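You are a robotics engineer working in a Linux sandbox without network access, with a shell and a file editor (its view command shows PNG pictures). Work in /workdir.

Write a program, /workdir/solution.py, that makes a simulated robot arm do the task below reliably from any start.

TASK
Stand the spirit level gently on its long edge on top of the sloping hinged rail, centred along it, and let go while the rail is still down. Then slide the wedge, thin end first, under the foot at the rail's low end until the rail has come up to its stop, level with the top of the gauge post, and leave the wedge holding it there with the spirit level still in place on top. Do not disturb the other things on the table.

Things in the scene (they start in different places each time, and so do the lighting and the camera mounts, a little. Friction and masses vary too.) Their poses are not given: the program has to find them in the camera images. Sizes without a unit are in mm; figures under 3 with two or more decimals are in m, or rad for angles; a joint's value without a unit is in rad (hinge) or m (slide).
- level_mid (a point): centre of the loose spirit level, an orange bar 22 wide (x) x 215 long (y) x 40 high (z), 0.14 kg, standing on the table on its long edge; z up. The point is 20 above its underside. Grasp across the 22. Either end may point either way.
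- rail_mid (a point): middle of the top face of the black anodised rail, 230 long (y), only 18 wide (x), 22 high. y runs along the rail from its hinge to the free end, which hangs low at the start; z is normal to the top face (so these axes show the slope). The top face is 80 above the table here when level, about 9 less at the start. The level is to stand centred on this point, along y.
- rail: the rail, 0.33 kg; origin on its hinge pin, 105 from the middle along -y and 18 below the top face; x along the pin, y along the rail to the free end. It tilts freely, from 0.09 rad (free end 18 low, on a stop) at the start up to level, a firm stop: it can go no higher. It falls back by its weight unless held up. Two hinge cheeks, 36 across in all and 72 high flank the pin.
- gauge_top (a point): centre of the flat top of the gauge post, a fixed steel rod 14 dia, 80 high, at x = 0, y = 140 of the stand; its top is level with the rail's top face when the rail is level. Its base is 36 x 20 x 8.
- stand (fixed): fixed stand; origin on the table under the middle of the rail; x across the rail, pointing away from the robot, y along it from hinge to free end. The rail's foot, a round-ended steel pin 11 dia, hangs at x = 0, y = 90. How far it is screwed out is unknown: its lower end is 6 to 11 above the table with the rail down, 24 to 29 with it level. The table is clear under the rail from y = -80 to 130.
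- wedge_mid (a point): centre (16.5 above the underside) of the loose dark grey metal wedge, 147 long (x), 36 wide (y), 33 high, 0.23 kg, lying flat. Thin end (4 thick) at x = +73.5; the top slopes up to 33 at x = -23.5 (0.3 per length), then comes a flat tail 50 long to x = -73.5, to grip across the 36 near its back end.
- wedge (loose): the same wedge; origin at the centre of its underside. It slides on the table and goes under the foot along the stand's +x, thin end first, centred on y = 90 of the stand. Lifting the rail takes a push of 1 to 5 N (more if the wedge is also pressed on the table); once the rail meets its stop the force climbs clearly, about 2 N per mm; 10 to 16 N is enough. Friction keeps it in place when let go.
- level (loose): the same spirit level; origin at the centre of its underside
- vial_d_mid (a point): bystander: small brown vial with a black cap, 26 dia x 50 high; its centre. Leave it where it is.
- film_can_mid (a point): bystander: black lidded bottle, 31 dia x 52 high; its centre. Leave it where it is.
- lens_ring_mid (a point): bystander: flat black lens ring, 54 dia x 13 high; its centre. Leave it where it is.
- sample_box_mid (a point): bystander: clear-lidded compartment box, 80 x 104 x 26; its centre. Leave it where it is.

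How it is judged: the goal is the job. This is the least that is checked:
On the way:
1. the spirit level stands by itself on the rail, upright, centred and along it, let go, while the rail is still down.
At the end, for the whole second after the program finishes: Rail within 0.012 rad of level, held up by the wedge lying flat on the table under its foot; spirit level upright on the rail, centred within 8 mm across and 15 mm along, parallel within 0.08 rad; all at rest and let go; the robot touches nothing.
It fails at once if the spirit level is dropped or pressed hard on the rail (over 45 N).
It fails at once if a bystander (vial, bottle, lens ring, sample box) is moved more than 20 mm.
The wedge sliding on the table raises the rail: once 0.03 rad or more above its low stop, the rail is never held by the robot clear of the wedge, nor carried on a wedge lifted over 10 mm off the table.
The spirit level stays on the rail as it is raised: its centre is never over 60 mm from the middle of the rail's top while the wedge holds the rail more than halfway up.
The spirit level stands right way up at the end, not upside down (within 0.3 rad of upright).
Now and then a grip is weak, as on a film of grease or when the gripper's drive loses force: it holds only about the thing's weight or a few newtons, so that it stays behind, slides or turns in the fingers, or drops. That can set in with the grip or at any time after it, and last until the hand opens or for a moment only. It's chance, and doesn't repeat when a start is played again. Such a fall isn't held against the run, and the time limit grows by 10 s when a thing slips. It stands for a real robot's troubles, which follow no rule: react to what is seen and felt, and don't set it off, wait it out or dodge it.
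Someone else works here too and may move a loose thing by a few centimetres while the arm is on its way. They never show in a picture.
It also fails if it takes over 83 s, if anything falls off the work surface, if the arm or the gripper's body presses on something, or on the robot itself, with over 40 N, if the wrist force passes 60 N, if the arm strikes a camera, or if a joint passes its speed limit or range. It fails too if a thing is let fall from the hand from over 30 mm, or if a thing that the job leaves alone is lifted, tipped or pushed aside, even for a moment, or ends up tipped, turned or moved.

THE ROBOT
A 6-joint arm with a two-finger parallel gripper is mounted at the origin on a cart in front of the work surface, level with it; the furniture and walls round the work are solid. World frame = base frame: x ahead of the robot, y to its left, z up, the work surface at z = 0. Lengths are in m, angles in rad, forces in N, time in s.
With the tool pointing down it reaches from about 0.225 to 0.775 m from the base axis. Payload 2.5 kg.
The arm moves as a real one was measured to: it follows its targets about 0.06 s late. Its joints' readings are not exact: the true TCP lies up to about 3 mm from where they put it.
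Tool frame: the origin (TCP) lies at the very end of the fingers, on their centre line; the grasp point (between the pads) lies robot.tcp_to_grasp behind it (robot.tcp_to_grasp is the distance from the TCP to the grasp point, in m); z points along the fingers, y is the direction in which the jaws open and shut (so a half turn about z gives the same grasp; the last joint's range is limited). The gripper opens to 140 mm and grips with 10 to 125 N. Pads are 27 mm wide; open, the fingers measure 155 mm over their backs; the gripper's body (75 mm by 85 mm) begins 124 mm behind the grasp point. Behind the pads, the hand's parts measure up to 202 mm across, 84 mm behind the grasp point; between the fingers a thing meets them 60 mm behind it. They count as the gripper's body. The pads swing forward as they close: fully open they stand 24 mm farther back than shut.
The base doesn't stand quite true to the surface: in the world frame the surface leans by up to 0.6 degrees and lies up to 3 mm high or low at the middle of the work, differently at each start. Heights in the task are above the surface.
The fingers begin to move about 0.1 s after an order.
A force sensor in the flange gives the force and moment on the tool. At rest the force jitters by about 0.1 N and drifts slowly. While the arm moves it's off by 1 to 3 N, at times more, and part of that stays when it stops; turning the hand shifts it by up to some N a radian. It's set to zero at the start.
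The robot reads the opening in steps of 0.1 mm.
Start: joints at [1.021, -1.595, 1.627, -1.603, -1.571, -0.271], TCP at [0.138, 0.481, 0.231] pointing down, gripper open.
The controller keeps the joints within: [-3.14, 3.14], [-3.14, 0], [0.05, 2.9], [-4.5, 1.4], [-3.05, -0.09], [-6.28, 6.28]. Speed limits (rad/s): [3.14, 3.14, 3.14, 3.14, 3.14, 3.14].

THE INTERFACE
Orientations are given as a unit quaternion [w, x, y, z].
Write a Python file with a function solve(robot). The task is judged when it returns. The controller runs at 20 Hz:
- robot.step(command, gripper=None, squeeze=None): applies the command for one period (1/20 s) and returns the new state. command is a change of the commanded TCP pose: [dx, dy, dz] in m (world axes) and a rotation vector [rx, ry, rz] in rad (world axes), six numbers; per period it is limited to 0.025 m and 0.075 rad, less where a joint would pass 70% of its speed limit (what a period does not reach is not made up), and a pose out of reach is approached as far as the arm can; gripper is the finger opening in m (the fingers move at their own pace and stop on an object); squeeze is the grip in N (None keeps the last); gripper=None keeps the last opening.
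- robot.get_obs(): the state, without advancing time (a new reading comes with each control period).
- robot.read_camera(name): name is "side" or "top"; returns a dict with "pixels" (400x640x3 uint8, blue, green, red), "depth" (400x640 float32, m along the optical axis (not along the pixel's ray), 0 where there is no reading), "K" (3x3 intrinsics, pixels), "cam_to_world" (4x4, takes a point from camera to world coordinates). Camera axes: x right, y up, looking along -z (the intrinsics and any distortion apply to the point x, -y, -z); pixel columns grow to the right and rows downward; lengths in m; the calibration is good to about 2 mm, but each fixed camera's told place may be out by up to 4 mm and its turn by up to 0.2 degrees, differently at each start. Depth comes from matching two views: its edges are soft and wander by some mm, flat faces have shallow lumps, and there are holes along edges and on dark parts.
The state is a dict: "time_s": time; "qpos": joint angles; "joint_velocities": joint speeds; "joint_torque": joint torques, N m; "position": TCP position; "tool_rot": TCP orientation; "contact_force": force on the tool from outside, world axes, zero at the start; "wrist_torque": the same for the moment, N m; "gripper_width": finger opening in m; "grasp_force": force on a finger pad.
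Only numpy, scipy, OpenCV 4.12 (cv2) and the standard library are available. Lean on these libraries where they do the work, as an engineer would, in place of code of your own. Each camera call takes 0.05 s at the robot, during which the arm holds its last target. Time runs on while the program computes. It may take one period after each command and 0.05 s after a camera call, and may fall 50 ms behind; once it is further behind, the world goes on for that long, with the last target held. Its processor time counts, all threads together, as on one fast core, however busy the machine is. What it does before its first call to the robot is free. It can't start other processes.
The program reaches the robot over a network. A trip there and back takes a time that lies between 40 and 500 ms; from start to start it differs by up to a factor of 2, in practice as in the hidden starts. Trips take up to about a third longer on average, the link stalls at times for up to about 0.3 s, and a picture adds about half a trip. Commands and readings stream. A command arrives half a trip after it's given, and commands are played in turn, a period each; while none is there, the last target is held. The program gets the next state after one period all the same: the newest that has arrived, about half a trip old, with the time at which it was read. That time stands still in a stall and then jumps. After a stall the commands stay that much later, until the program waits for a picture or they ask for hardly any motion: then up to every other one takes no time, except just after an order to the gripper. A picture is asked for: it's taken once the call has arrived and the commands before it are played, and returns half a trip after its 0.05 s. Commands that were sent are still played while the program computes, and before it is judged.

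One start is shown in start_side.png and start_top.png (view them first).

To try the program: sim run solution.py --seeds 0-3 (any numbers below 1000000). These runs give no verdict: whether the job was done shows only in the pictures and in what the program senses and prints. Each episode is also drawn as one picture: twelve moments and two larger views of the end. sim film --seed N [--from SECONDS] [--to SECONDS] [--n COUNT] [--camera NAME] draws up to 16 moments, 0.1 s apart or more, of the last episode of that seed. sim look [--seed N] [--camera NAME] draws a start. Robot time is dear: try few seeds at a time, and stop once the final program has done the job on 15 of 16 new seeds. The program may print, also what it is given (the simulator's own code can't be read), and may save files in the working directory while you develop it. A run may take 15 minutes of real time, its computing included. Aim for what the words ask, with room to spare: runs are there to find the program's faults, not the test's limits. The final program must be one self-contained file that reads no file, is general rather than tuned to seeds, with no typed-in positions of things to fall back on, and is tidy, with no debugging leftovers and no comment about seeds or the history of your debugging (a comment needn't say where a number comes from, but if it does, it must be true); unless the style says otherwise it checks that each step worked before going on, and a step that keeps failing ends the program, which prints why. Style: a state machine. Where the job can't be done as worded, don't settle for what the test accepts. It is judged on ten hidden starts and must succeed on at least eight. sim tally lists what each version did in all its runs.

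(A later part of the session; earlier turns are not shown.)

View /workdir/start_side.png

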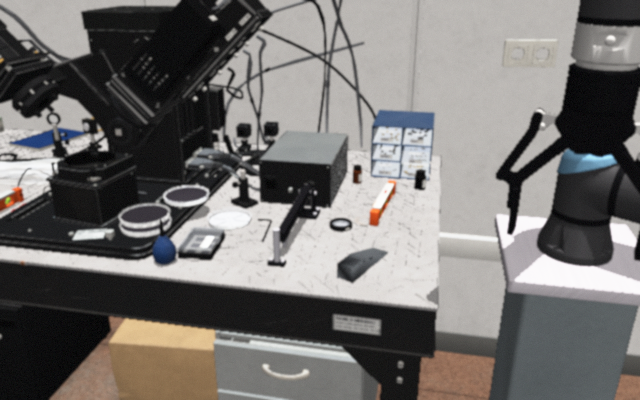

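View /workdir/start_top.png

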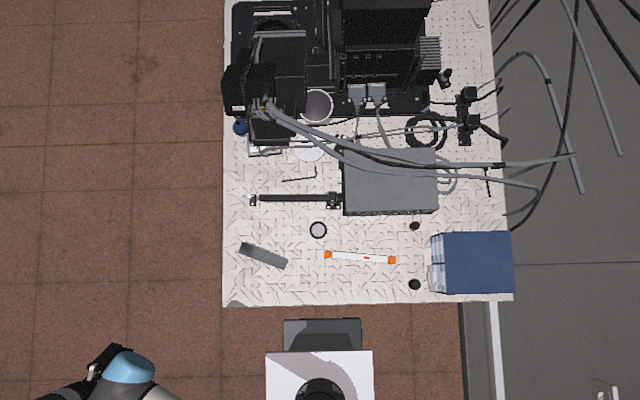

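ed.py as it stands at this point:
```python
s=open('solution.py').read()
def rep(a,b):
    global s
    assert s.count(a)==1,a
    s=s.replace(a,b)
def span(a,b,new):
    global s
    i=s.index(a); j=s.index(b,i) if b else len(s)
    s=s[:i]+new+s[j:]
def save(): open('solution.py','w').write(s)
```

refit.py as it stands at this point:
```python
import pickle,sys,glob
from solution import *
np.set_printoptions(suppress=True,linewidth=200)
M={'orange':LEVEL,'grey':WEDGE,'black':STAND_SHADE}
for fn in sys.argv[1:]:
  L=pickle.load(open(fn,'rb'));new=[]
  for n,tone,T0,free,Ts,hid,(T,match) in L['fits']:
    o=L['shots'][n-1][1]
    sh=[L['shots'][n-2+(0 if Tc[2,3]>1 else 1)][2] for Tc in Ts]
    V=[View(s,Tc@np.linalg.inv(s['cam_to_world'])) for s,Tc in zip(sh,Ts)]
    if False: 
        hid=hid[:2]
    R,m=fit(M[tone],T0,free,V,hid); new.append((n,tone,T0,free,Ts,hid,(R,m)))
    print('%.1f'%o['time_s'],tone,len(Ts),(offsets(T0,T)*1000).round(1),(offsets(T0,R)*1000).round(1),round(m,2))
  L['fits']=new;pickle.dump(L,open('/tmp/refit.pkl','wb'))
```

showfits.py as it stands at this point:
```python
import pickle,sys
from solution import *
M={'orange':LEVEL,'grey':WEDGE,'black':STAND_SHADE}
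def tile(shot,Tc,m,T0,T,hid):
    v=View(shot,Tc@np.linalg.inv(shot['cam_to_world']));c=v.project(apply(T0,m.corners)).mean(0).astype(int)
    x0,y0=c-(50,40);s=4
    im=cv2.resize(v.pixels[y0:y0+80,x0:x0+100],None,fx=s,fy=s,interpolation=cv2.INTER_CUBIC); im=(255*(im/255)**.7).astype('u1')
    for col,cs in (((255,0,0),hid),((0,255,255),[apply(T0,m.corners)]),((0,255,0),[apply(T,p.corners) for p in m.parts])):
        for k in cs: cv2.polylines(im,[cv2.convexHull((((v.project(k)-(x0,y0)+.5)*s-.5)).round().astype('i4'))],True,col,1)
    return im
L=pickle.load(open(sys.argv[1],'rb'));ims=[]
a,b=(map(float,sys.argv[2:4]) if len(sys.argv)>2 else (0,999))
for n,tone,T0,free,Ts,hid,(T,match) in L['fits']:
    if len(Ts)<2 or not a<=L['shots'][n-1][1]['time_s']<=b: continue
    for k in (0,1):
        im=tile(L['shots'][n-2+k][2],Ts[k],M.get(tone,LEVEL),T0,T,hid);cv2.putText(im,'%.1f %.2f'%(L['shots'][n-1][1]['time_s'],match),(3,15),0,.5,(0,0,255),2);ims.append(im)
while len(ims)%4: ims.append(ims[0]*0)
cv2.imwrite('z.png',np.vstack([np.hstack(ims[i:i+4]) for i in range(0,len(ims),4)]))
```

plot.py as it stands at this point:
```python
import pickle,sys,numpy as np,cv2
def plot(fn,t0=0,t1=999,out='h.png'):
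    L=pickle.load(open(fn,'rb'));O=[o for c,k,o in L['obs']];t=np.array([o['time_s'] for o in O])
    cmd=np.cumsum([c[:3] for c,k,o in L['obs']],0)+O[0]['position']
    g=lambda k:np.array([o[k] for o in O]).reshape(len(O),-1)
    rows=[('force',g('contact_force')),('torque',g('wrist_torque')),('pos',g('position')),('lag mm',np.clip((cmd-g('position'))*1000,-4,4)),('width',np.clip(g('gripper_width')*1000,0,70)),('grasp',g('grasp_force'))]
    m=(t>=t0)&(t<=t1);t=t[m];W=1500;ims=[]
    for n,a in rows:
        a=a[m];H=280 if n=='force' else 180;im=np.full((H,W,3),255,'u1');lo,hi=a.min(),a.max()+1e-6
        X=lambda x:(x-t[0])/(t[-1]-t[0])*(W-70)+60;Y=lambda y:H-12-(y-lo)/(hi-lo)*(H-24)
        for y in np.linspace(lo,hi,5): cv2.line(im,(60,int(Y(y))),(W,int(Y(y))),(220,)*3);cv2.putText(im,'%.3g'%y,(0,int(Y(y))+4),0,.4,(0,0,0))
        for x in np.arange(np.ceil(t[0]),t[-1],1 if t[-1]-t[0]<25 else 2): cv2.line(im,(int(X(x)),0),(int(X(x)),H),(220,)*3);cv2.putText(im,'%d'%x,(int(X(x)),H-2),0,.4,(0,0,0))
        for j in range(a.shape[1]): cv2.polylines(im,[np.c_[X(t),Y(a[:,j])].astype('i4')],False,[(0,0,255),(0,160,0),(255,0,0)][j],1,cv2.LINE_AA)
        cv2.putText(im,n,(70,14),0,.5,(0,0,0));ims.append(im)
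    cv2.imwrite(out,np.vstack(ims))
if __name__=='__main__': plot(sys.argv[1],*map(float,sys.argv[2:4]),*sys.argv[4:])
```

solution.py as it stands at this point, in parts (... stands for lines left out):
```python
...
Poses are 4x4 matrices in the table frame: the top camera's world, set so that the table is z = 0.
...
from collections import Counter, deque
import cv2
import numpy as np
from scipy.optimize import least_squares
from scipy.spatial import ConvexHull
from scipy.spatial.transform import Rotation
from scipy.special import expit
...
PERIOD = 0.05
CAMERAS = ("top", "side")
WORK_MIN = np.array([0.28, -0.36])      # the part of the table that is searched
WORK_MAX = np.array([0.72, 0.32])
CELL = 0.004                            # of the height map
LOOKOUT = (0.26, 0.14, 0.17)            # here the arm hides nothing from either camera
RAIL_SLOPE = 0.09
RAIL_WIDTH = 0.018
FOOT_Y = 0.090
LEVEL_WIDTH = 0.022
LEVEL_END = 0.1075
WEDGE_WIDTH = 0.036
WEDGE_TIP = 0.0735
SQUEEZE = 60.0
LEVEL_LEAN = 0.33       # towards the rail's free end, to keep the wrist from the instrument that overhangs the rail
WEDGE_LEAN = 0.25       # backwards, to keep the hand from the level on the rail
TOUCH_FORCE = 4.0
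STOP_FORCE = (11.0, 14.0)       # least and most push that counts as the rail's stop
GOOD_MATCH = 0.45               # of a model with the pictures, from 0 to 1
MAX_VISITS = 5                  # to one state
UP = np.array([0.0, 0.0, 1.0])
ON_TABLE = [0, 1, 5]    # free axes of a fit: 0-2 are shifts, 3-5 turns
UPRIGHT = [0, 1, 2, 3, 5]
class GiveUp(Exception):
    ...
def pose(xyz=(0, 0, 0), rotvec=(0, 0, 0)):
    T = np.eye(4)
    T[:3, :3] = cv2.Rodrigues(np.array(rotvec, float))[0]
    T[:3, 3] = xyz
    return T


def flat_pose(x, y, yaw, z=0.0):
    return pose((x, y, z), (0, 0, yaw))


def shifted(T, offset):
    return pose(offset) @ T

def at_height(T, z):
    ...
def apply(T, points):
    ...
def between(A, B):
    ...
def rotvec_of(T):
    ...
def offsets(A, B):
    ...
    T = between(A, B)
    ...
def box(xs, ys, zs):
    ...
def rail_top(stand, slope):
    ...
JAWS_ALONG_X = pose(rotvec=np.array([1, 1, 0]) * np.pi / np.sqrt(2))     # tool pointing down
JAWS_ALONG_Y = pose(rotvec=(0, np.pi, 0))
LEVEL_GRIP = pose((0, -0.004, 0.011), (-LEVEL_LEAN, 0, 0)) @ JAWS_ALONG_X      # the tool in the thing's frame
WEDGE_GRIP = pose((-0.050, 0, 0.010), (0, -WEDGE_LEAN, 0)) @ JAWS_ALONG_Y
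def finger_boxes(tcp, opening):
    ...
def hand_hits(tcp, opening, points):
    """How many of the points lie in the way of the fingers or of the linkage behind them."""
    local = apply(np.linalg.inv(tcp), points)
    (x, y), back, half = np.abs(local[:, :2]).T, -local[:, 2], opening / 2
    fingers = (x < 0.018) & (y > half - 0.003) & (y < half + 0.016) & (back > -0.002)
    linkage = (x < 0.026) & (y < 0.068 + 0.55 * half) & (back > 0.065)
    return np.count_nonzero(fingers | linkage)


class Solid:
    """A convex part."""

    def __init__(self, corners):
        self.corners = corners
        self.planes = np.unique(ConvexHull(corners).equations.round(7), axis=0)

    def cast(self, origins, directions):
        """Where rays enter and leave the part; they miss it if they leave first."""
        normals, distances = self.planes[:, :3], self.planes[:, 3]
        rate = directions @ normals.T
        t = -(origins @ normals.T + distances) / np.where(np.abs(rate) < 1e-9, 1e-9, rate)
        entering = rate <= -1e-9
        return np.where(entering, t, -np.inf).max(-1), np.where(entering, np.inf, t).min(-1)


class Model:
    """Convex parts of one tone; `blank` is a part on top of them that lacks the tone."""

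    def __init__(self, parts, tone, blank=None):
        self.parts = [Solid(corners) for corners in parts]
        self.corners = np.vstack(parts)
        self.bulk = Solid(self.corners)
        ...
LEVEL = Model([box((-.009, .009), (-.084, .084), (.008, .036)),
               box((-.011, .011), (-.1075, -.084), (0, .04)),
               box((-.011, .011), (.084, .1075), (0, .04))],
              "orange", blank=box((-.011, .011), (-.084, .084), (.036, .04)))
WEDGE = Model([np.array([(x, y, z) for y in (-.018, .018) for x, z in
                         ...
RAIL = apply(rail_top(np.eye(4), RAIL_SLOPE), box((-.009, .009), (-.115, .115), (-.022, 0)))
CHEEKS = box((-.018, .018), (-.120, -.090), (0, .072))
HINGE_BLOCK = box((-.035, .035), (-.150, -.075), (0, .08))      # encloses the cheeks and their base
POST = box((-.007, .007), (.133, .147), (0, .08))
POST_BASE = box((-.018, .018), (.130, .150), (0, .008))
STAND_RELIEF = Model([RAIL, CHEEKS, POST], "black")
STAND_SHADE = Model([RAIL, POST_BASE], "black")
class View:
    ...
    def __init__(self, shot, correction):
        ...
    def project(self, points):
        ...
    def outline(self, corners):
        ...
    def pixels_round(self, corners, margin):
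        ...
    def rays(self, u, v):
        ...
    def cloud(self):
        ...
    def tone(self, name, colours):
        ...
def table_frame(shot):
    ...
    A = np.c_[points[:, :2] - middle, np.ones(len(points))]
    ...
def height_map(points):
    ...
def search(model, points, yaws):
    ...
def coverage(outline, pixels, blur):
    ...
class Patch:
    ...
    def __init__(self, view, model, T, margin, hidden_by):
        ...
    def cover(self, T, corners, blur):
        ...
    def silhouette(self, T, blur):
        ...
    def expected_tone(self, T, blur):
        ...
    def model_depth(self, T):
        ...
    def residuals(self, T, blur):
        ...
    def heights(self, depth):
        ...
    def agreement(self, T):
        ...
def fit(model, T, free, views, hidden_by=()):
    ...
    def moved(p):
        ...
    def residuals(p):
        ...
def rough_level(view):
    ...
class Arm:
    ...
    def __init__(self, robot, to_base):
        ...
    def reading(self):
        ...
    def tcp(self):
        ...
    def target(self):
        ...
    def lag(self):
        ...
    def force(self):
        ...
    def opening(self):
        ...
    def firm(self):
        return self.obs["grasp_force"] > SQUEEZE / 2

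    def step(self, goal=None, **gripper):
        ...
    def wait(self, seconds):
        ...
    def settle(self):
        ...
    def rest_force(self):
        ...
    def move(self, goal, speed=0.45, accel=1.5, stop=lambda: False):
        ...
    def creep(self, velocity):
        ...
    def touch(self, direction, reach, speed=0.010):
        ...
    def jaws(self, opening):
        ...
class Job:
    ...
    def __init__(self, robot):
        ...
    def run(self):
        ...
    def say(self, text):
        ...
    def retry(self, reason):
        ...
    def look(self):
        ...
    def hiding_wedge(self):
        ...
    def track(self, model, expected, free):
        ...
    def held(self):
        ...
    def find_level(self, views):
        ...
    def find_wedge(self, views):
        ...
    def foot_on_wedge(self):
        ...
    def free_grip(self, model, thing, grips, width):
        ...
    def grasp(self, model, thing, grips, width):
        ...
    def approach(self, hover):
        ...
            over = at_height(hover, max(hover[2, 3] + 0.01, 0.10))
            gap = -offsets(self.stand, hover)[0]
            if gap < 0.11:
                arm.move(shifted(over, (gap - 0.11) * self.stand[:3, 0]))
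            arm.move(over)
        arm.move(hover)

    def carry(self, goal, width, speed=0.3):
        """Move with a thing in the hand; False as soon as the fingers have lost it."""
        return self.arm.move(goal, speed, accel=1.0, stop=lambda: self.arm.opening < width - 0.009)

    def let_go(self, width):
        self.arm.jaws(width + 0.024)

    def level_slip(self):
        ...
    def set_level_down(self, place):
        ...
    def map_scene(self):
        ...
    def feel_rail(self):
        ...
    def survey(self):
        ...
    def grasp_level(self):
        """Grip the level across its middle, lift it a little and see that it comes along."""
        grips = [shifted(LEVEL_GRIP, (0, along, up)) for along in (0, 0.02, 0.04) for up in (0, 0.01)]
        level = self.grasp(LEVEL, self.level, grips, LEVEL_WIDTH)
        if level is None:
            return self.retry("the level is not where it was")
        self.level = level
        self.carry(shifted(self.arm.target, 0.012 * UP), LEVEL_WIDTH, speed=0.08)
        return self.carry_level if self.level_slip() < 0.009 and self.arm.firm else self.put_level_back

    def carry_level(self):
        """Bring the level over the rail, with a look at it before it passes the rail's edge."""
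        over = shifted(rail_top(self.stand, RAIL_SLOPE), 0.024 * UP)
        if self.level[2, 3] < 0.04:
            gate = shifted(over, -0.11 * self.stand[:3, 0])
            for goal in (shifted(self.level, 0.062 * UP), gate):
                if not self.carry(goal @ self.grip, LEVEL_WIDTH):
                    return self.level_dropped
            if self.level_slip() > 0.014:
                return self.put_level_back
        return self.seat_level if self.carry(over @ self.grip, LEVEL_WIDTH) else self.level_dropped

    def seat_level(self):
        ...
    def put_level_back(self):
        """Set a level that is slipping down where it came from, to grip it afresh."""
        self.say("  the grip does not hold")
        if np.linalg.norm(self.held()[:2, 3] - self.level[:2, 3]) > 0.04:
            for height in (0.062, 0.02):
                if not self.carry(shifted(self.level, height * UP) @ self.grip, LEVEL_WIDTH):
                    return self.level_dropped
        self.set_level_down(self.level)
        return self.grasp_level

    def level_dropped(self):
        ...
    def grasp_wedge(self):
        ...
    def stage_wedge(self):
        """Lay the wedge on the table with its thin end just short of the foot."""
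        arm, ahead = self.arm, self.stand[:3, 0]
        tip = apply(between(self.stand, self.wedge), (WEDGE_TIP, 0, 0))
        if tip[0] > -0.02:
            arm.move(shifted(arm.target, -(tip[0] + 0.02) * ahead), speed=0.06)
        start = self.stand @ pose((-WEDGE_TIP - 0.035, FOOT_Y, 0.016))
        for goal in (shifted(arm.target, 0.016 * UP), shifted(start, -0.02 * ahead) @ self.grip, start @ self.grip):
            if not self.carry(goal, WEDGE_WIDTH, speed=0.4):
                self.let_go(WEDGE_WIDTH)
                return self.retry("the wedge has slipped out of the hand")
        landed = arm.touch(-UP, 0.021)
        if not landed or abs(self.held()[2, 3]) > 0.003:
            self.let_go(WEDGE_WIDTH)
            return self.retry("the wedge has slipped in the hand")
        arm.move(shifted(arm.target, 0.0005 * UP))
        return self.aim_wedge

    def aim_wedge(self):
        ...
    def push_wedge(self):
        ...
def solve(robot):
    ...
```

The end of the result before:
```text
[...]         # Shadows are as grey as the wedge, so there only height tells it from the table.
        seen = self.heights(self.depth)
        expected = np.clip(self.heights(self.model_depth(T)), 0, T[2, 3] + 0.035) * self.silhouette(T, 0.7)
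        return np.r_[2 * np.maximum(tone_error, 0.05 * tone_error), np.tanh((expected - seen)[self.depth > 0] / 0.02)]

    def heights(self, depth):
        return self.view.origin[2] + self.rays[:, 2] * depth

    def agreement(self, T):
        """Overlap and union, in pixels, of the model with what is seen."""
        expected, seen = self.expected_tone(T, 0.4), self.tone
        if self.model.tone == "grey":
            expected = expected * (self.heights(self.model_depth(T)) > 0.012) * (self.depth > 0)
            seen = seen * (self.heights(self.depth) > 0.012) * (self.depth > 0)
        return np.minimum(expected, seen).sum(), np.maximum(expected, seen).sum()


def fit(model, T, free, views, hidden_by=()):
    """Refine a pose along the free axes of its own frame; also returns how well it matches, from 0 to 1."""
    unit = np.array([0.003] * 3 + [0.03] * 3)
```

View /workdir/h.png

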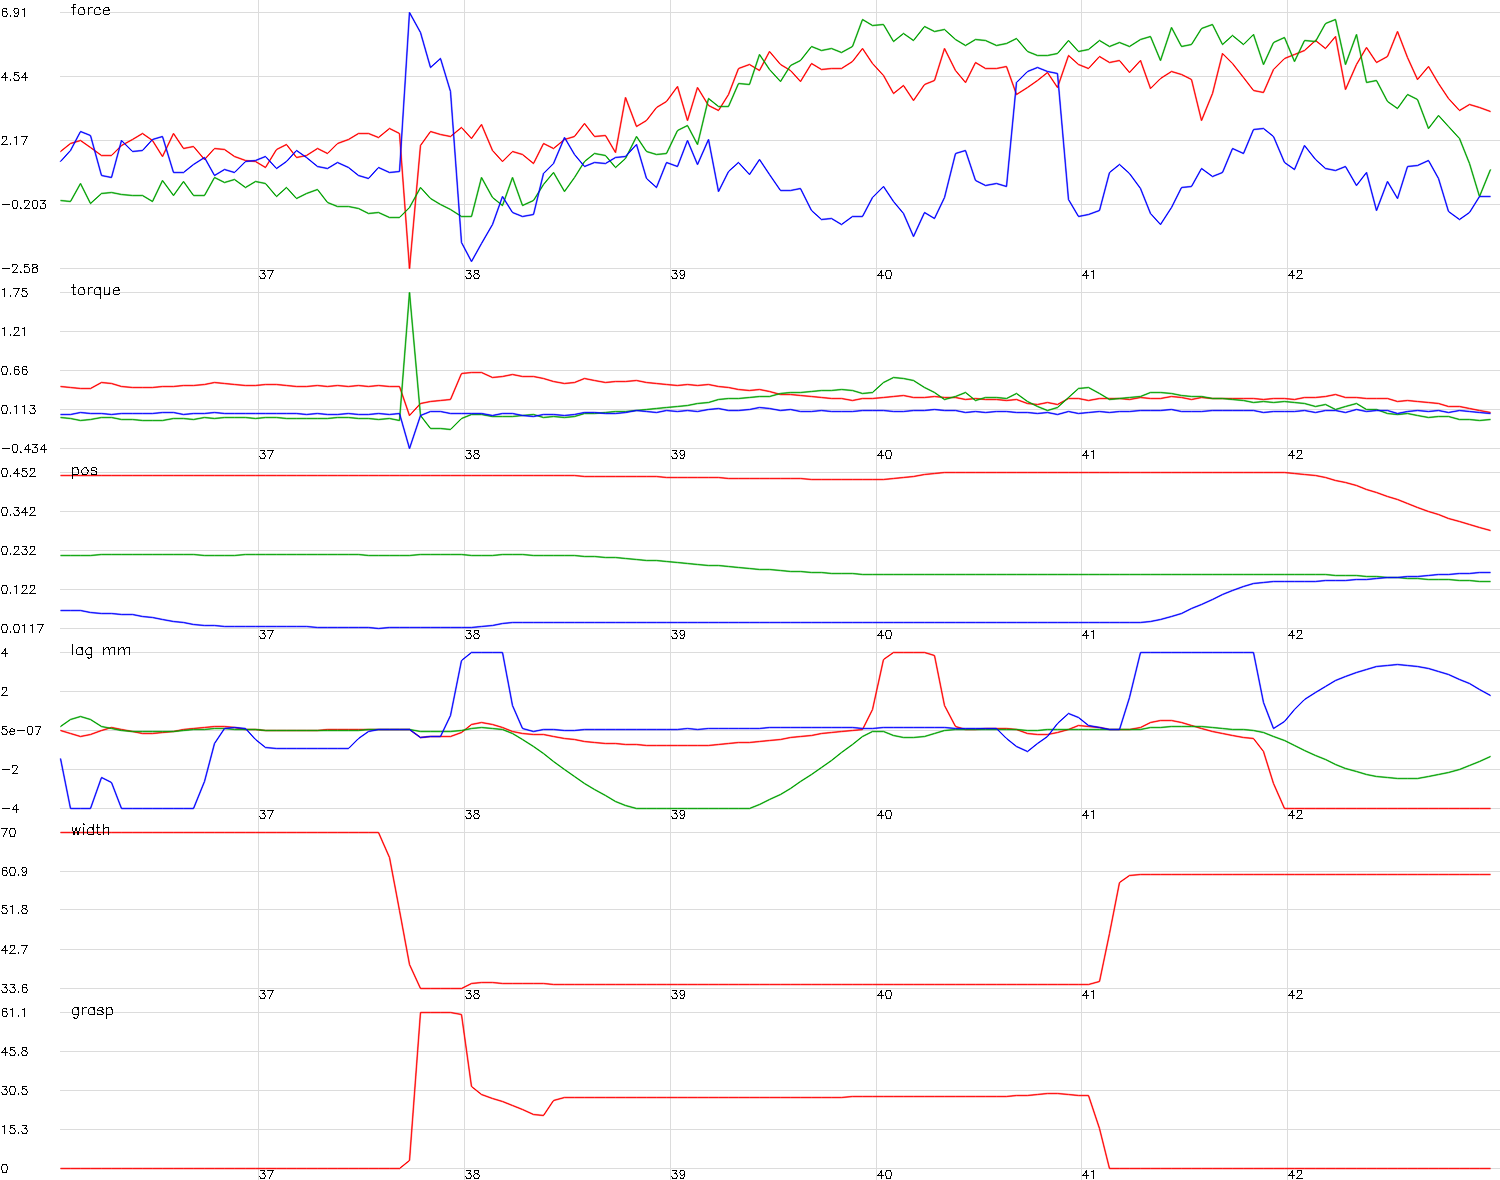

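```bash
cd /workdir; python3 - <<'E'
from ed import *
rep('> SQUEEZE / 2','> 0.7 * SQUEEZE')
rep('''def flat_pose(x, y, yaw, z=0.0):
    return pose((x, y, z)''','''def flat_pose(x, y, yaw):
    return pose((x, y, 0)''')
span('        for goal in (shifted(arm.target, 0.016 * UP)','            self.let_go(WEDGE_WIDTH)\n            return self.retry("the wedge has slipped in the hand")','''        route = shifted(arm.target, 0.016 * UP), shifted(start, -0.02 * ahead) @ self.grip, start @ self.grip
        arrived = all(arm.move(goal, speed=0.4, accel=1.0, stop=lambda: not arm.firm) for goal in route)
        landed = arm.touch(-UP, self.held()[2, 3] + 0.004)
        if not (arrived and landed and abs(self.held()[2, 3]) < 0.003):
''')
rep('''    def carry(self, goal, width, speed=0.3):
        """Move with a thing in the hand; False as soon as the fingers have lost it."""
        return self.arm.move(goal, speed, accel=1.0, stop=lambda: self.arm.opening < width - 0.009)''','''    def carry(self, goal, speed=0.3):
        """Take the level to a pose; False as soon as the fingers have lost it."""
        return self.arm.move(goal @ self.grip, speed, accel=1.0, stop=lambda: self.arm.opening < LEVEL_WIDTH - 0.009)''')
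rep('self.carry(shifted(self.arm.target, 0.012 * UP), LEVEL_WIDTH, speed=0.08)','self.carry(shifted(level, 0.012 * UP), speed=0.08)')
rep('self.carry(goal @ self.grip, LEVEL_WIDTH)','self.carry(goal)')
rep('self.carry(over @ self.grip, LEVEL_WIDTH)','self.carry(over)')
rep('self.carry(shifted(self.level, height * UP) @ self.grip, LEVEL_WIDTH)','self.carry(shifted(self.level, height * UP))')
rep('''    """Convex parts of one tone; `blank`''','''    """Convex parts of one tone ("orange", "grey" or "black"); `blank`''')
rep('is a part on top of them that lacks the tone.','is a part on top that lacks it.')
save()
E
cat > t8.py <<'E'
import pickle,glob
from solution import *
for fn in sorted(glob.glob('logs/226[1-9]*')):
    L=pickle.load(open(fn,'rb'));F=L['fits'];s=L['shots'][0][2];v=View(s,F[1][4][0]@np.linalg.inv(s['cam_to_world']))
    u,w=v.pixels_round(box((.47,.555),(-.05,.06),(0,)),0);k=v.pixels[w,u].mean(1)<.33*v.table_colour.mean()
    r=v.rays(u[k],w[k]);P=v.origin-r*((v.origin[2]-.01)/r[:,2:]);st=F[1][6][0];P=P[apply(np.linalg.inv(st),P)[:,0]<-.04]
    best=9
    for c,kk,o in L['obs']:
        if abs(o['gripper_width']-.034)<.002 and o['grasp_force']>10:
            W=pose(o['position'],Rotation.from_quat(o['tool_rot'],scalar_first=True).as_rotvec())@np.linalg.inv(WEDGE_GRIP)
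            q=np.abs(apply(np.linalg.inv(W),P)[:,:2])-(.0735,.018);best=min(best,np.linalg.norm(np.maximum(q,0),axis=1).min())
    print(round(best*1000),end=' ')
E
python3 t8.py; echo; sim run solution.py --seeds 100-107 > r2.txt; cat r2.txt | grep -vE "s  [A-Z_]+$|printed" | sed 's/peaks (.*limit)//'
```

```text
25 44 37 41 61 20 53 9000 67 60 44 42 61 9000 36 25 62 
seed 100: ran (41.09 s, 1.02 s of it while the program computed)
  : {'wrist_N': 17.41, 'joint_speed': 0.44}
     39.3 s  done: rail -0.002 rad from level; spirit level 0.4 mm across, -1.8 mm along, turned 0.013 rad; foot -0.0 mm from the wedge's centre line
seed 101: ran (42.07 s, 1.1 s of it while the program computed)
  : {'wrist_N': 23.72, 'joint_speed': 0.49}
     40.3 s  done: rail -0.001 rad from level; spirit level 0.2 mm across, -0.3 mm along, turned 0.011 rad; foot -1.1 mm from the wedge's centre line
seed 102: ran (45.96 s, 1.36 s of it while the program computed)
  : {'wrist_N': 22.49, 'joint_speed': 0.54}; upsets: ['level was moved 26 mm at 2.4 s']
     10.6 s    the level is not where it was
     44.2 s  done: rail -0.001 rad from level; spirit level -0.3 mm across, -1.2 mm along, turned 0.010 rad; foot -0.9 mm from the wedge's centre line
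seed 103: ran (45.52 s, 1.32 s of it while the program computed)
  : {'wrist_N': 16.13, 'joint_speed': 0.43}; upsets: ['level was moved 18 mm at 9.8 s']
     11.0 s    the level is not where it was
     43.8 s  done: rail -0.000 rad from level; spirit level 0.9 mm across, -0.9 mm along, turned 0.014 rad; foot -0.8 mm from the wedge's centre line
seed 104: ran (42.77 s, 1.03 s of it while the program computed)
  : {'wrist_N': 20.21, 'joint_speed': 0.49}
     40.9 s  done: rail 0.001 rad from level; spirit level 0.3 mm across, -1.9 mm along, turned 0.008 rad; foot -1.0 mm from the wedge's centre line
seed 105: ran (66.56 s, 2.17 s of it while the program computed)
  : {'wrist_N': 22.92, 'joint_speed': 0.48}; upsets: ['level was moved 29 mm at 10.0 s']
     11.1 s    the level is not where it was
     28.6 s    the wedge is not where it was
     39.1 s    the wedge has slipped in the hand
     47.8 s    did not feel the rail meet its stop
     64.7 s  done: rail -0.000 rad from level; spirit level 0.7 mm across, -2.4 mm along, turned 0.012 rad; foot -0.1 mm from the wedge's centre line
seed 106: ran (41.72 s, 1.01 s of it while the program computed)
  : {'wrist_N': 19.05, 'joint_speed': 0.45}
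     39.9 s  done: rail 0.002 rad from level; spirit level 0.3 mm across, -1.9 mm along, turned 0.009 rad; foot -0.2 mm from the wedge's centre line
seed 107: ran (51.58 s, 1.33 s of it while the program computed)
  : {'wrist_N': 18.85, 'joint_speed': 0.48}
     28.3 s    the wedge has slipped in the hand
     49.7 s  done: rail 0.001 rad from level; spirit level 0.4 mm across, -1.8 mm along, turned 0.010 rad; foot 0.1 mm from the wedge's centre line
seed 100 drawn, picture: /workdir/pics/film_33_100.png
seed 101 drawn, picture: /workdir/pics/film_33_101.png
seed 102 drawn, picture: /workdir/pics/film_33_102.png
seed 103 drawn, picture: /workdir/pics/film_33_103.png
seed 104 drawn, picture: /workdir/pics/film_33_104.png
seed 105 drawn, picture: /workdir/pics/film_33_105.png
seed 106 drawn, picture: /workdir/pics/film_33_106.png
seed 107 drawn, picture: /workdir/pics/film_33_107.png
8 run
```

```bash
cd /workdir; grep -A42 "^seed 105:" r2.txt | head -36; sim film --seed 105 --from 26.5 --to 49 --n 16
```

View /workdir/pics/film_33_105.png

```text
seed 105: ran (66.56 s, 2.17 s of it while the program computed)
  peaks (forces smoothed over 0.04 s; joint_speed as a share of its limit): {'wrist_N': 22.92, 'joint_speed': 0.48}; upsets: ['level was moved 29 mm at 10.0 s']
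  printed:
      0.3 s  MAP_SCENE
      0.3 s  FEEL_RAIL
      9.6 s  GRASP_LEVEL
     11.1 s    the level is not where it was
     11.1 s  SURVEY
     13.4 s  GRASP_LEVEL
     18.7 s  CARRY_LEVEL
     21.6 s  SEAT_LEVEL
     24.7 s  SURVEY
     26.5 s  GRASP_WEDGE
     28.6 s    the wedge is not where it was
     28.6 s  SURVEY
     30.5 s  GRASP_WEDGE
     34.9 s  STAGE_WEDGE
     39.1 s    the wedge has slipped in the hand
     39.1 s  SURVEY
     41.2 s  GRASP_WEDGE
     46.1 s  AIM_WEDGE
     46.6 s  PUSH_WEDGE
     47.8 s    did not feel the rail meet its stop
     47.8 s  SURVEY
     49.8 s  GRASP_WEDGE
     54.8 s  AIM_WEDGE
     55.4 s  PUSH_WEDGE
     62.7 s  SURVEY
     64.7 s  done: rail -0.000 rad from level; spirit level 0.7 mm across, -2.4 mm along, turned 0.012 rad; foot -0.1 mm from the wedge's centre line
seed 106: ran (41.72 s, 1.01 s of it while the program computed)
  peaks (forces smoothed over 0.04 s; joint_speed as a share of its limit): {'wrist_N': 19.05, 'joint_speed': 0.45}
  printed:
      0.2 s  MAP_SCENE
      0.2 s  FEEL_RAIL
      9.5 s  GRASP_LEVEL
     13.7 s  CARRY_LEVEL
picture: /workdir/pics/part_1_105.png
```

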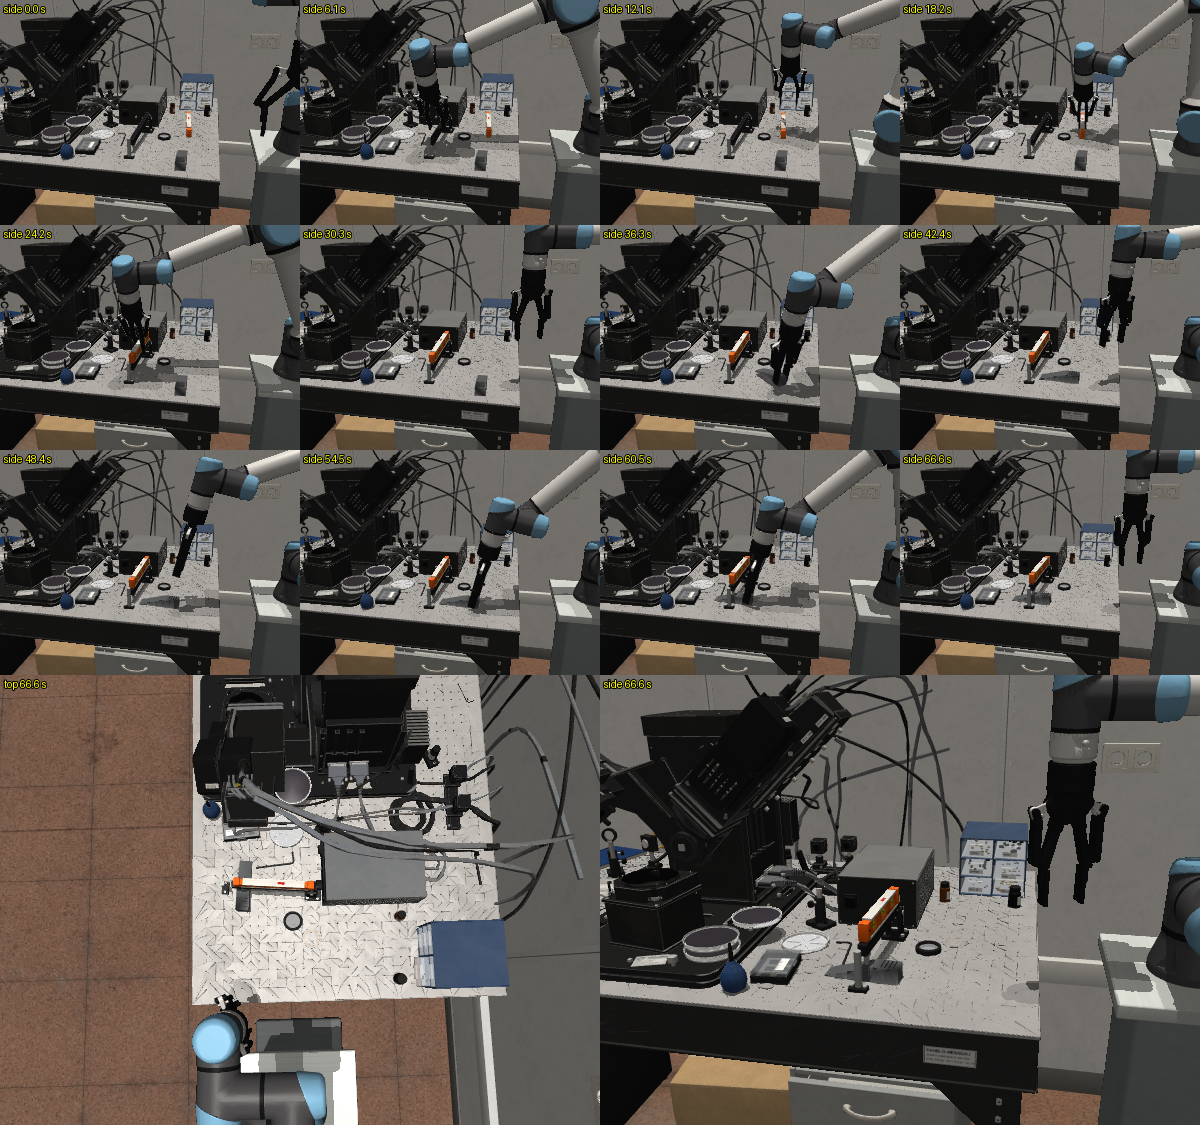

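```bash
cd /workdir; cat solution.py wrap.txt > dev.py; sim run dev.py --seeds 105 | tee r3.txt | grep -vE "s  [A-Z_]+$"; f=$(grep -o 'logs/.*pkl' r3.txt); python3 refit.py $f | grep grey; python3 showfits.py $f 25 33
```

View /workdir/z.png

```text
seed 105: ran (65.68 s, 2.71 s of it while the program computed)
  peaks (forces smoothed over 0.04 s; joint_speed as a share of its limit): {'wrist_N': 25.39, 'joint_speed': 0.47}; upsets: ['level was moved 29 mm at 10.0 s']
  printed:
    LOG logs/227215_2159.pkl
     11.0 s    the level is not where it was
     37.7 s    did not feel the rail meet its stop
     47.2 s    did not feel the rail meet its stop
     63.7 s  done: rail -0.001 rad from level; spirit level 0.8 mm across, -2.5 mm along, turned 0.011 rad; foot 0.4 mm from the wedge's centre line
seed 105 drawn, picture: /workdir/pics/film_34_105.png
1 run
0.3 grey 1 [  5.2  -0.5   0.    0.   -0.  -50.2] [  5.2  -0.5   0.    0.   -0.  -50.2] 0.83
0.3 grey 1 [12.5 -4.7  0.   0.  -0.   0. ] [12.5 -4.7  0.   0.  -0.   0. ] 0.85
13.8 grey 2 [  4.    0.1   0.    0.   -0.  104.3] [  4.    0.1   0.    0.   -0.  104.3] 0.85
27.1 grey 2 [ -0.3  -4.2   0.    0.   -0.  -47. ] [ -0.3  -4.2   0.    0.   -0.  -47. ] 0.84
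29.2 grey 2 [-4.1 -0.6  0.   0.  -0.   7.5] [-4.1 -0.6  0.   0.  -0.   7.5] 0.82
36.5 grey 2 [  2.9   0.4   0.   -0.   -0.  -29.1] [  2.9   0.4   0.    0.   -0.  -29.1] 0.86
40.0 grey 2 [ 0.1  0.4  0.   0.   0.  52.3] [ 0.1  0.4  0.   0.   0.  52.3] 0.84
42.6 grey 2 [-3.7 -0.5  0.   0.   0.  -8.7] [-3.7 -0.5  0.   0.   0.  -8.7] 0.86
45.0 grey 2 [  1.5   1.1   0.   -0.   -0.  -19.6] [  1.5   1.1   0.    0.    0.  -19.6] 0.85
49.5 grey 2 [-0.7  0.9  0.   0.   0.  53.4] [-0.7  0.9  0.   0.   0.  53.4] 0.84
52.1 grey 2 [ -5.   -0.1   0.    0.    0.  -17.4] [ -5.   -0.1   0.    0.    0.  -17.4] 0.83
54.6 grey 2 [ 0.7  0.2  0.  -0.  -0.  -8.2] [ 0.7  0.2  0.  -0.   0.  -8.2] 0.82
64.0 grey 2 [ 3.9  2.4  0.   0.   0.  66.6] [ 3.9  2.4  0.   0.   0.  66.6] 0.81
```

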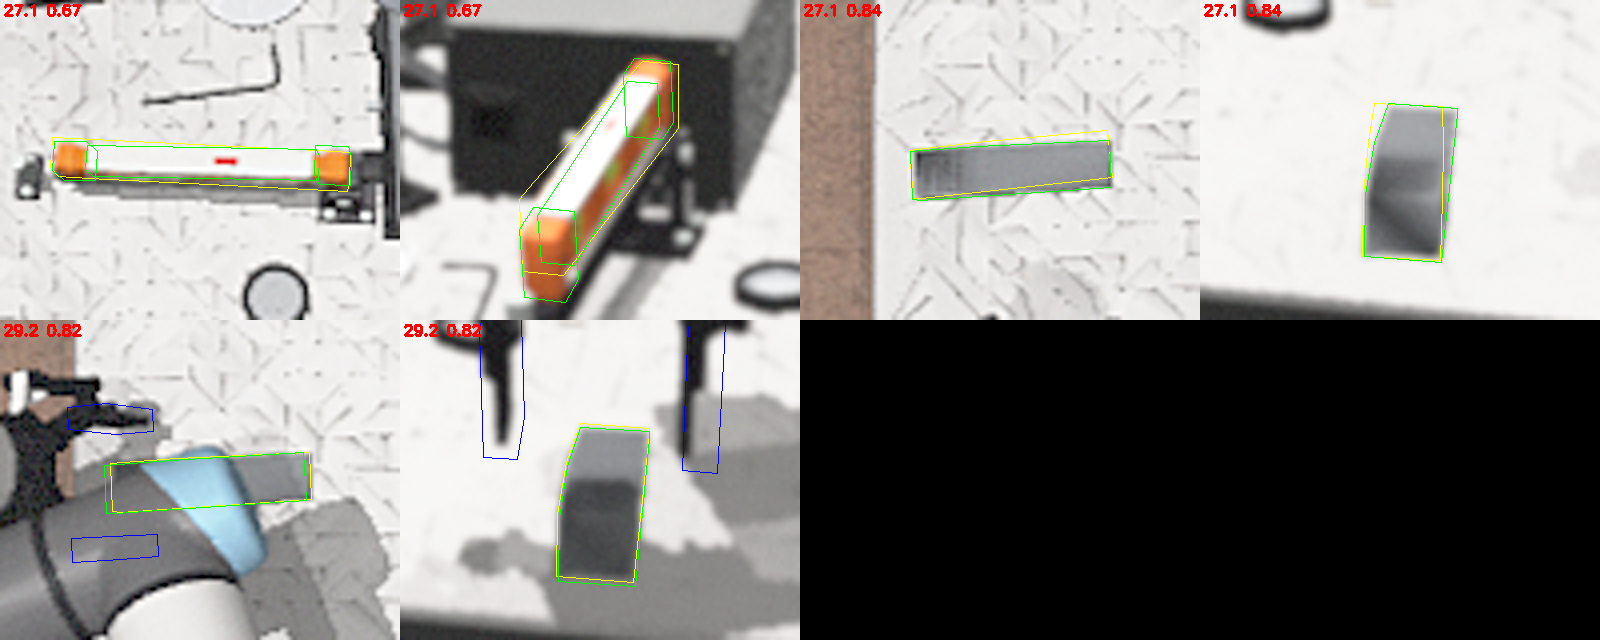

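```bash
cd /workdir; python3 plot.py logs/227215_2159.pkl 30 57
```

View /workdir/h.png

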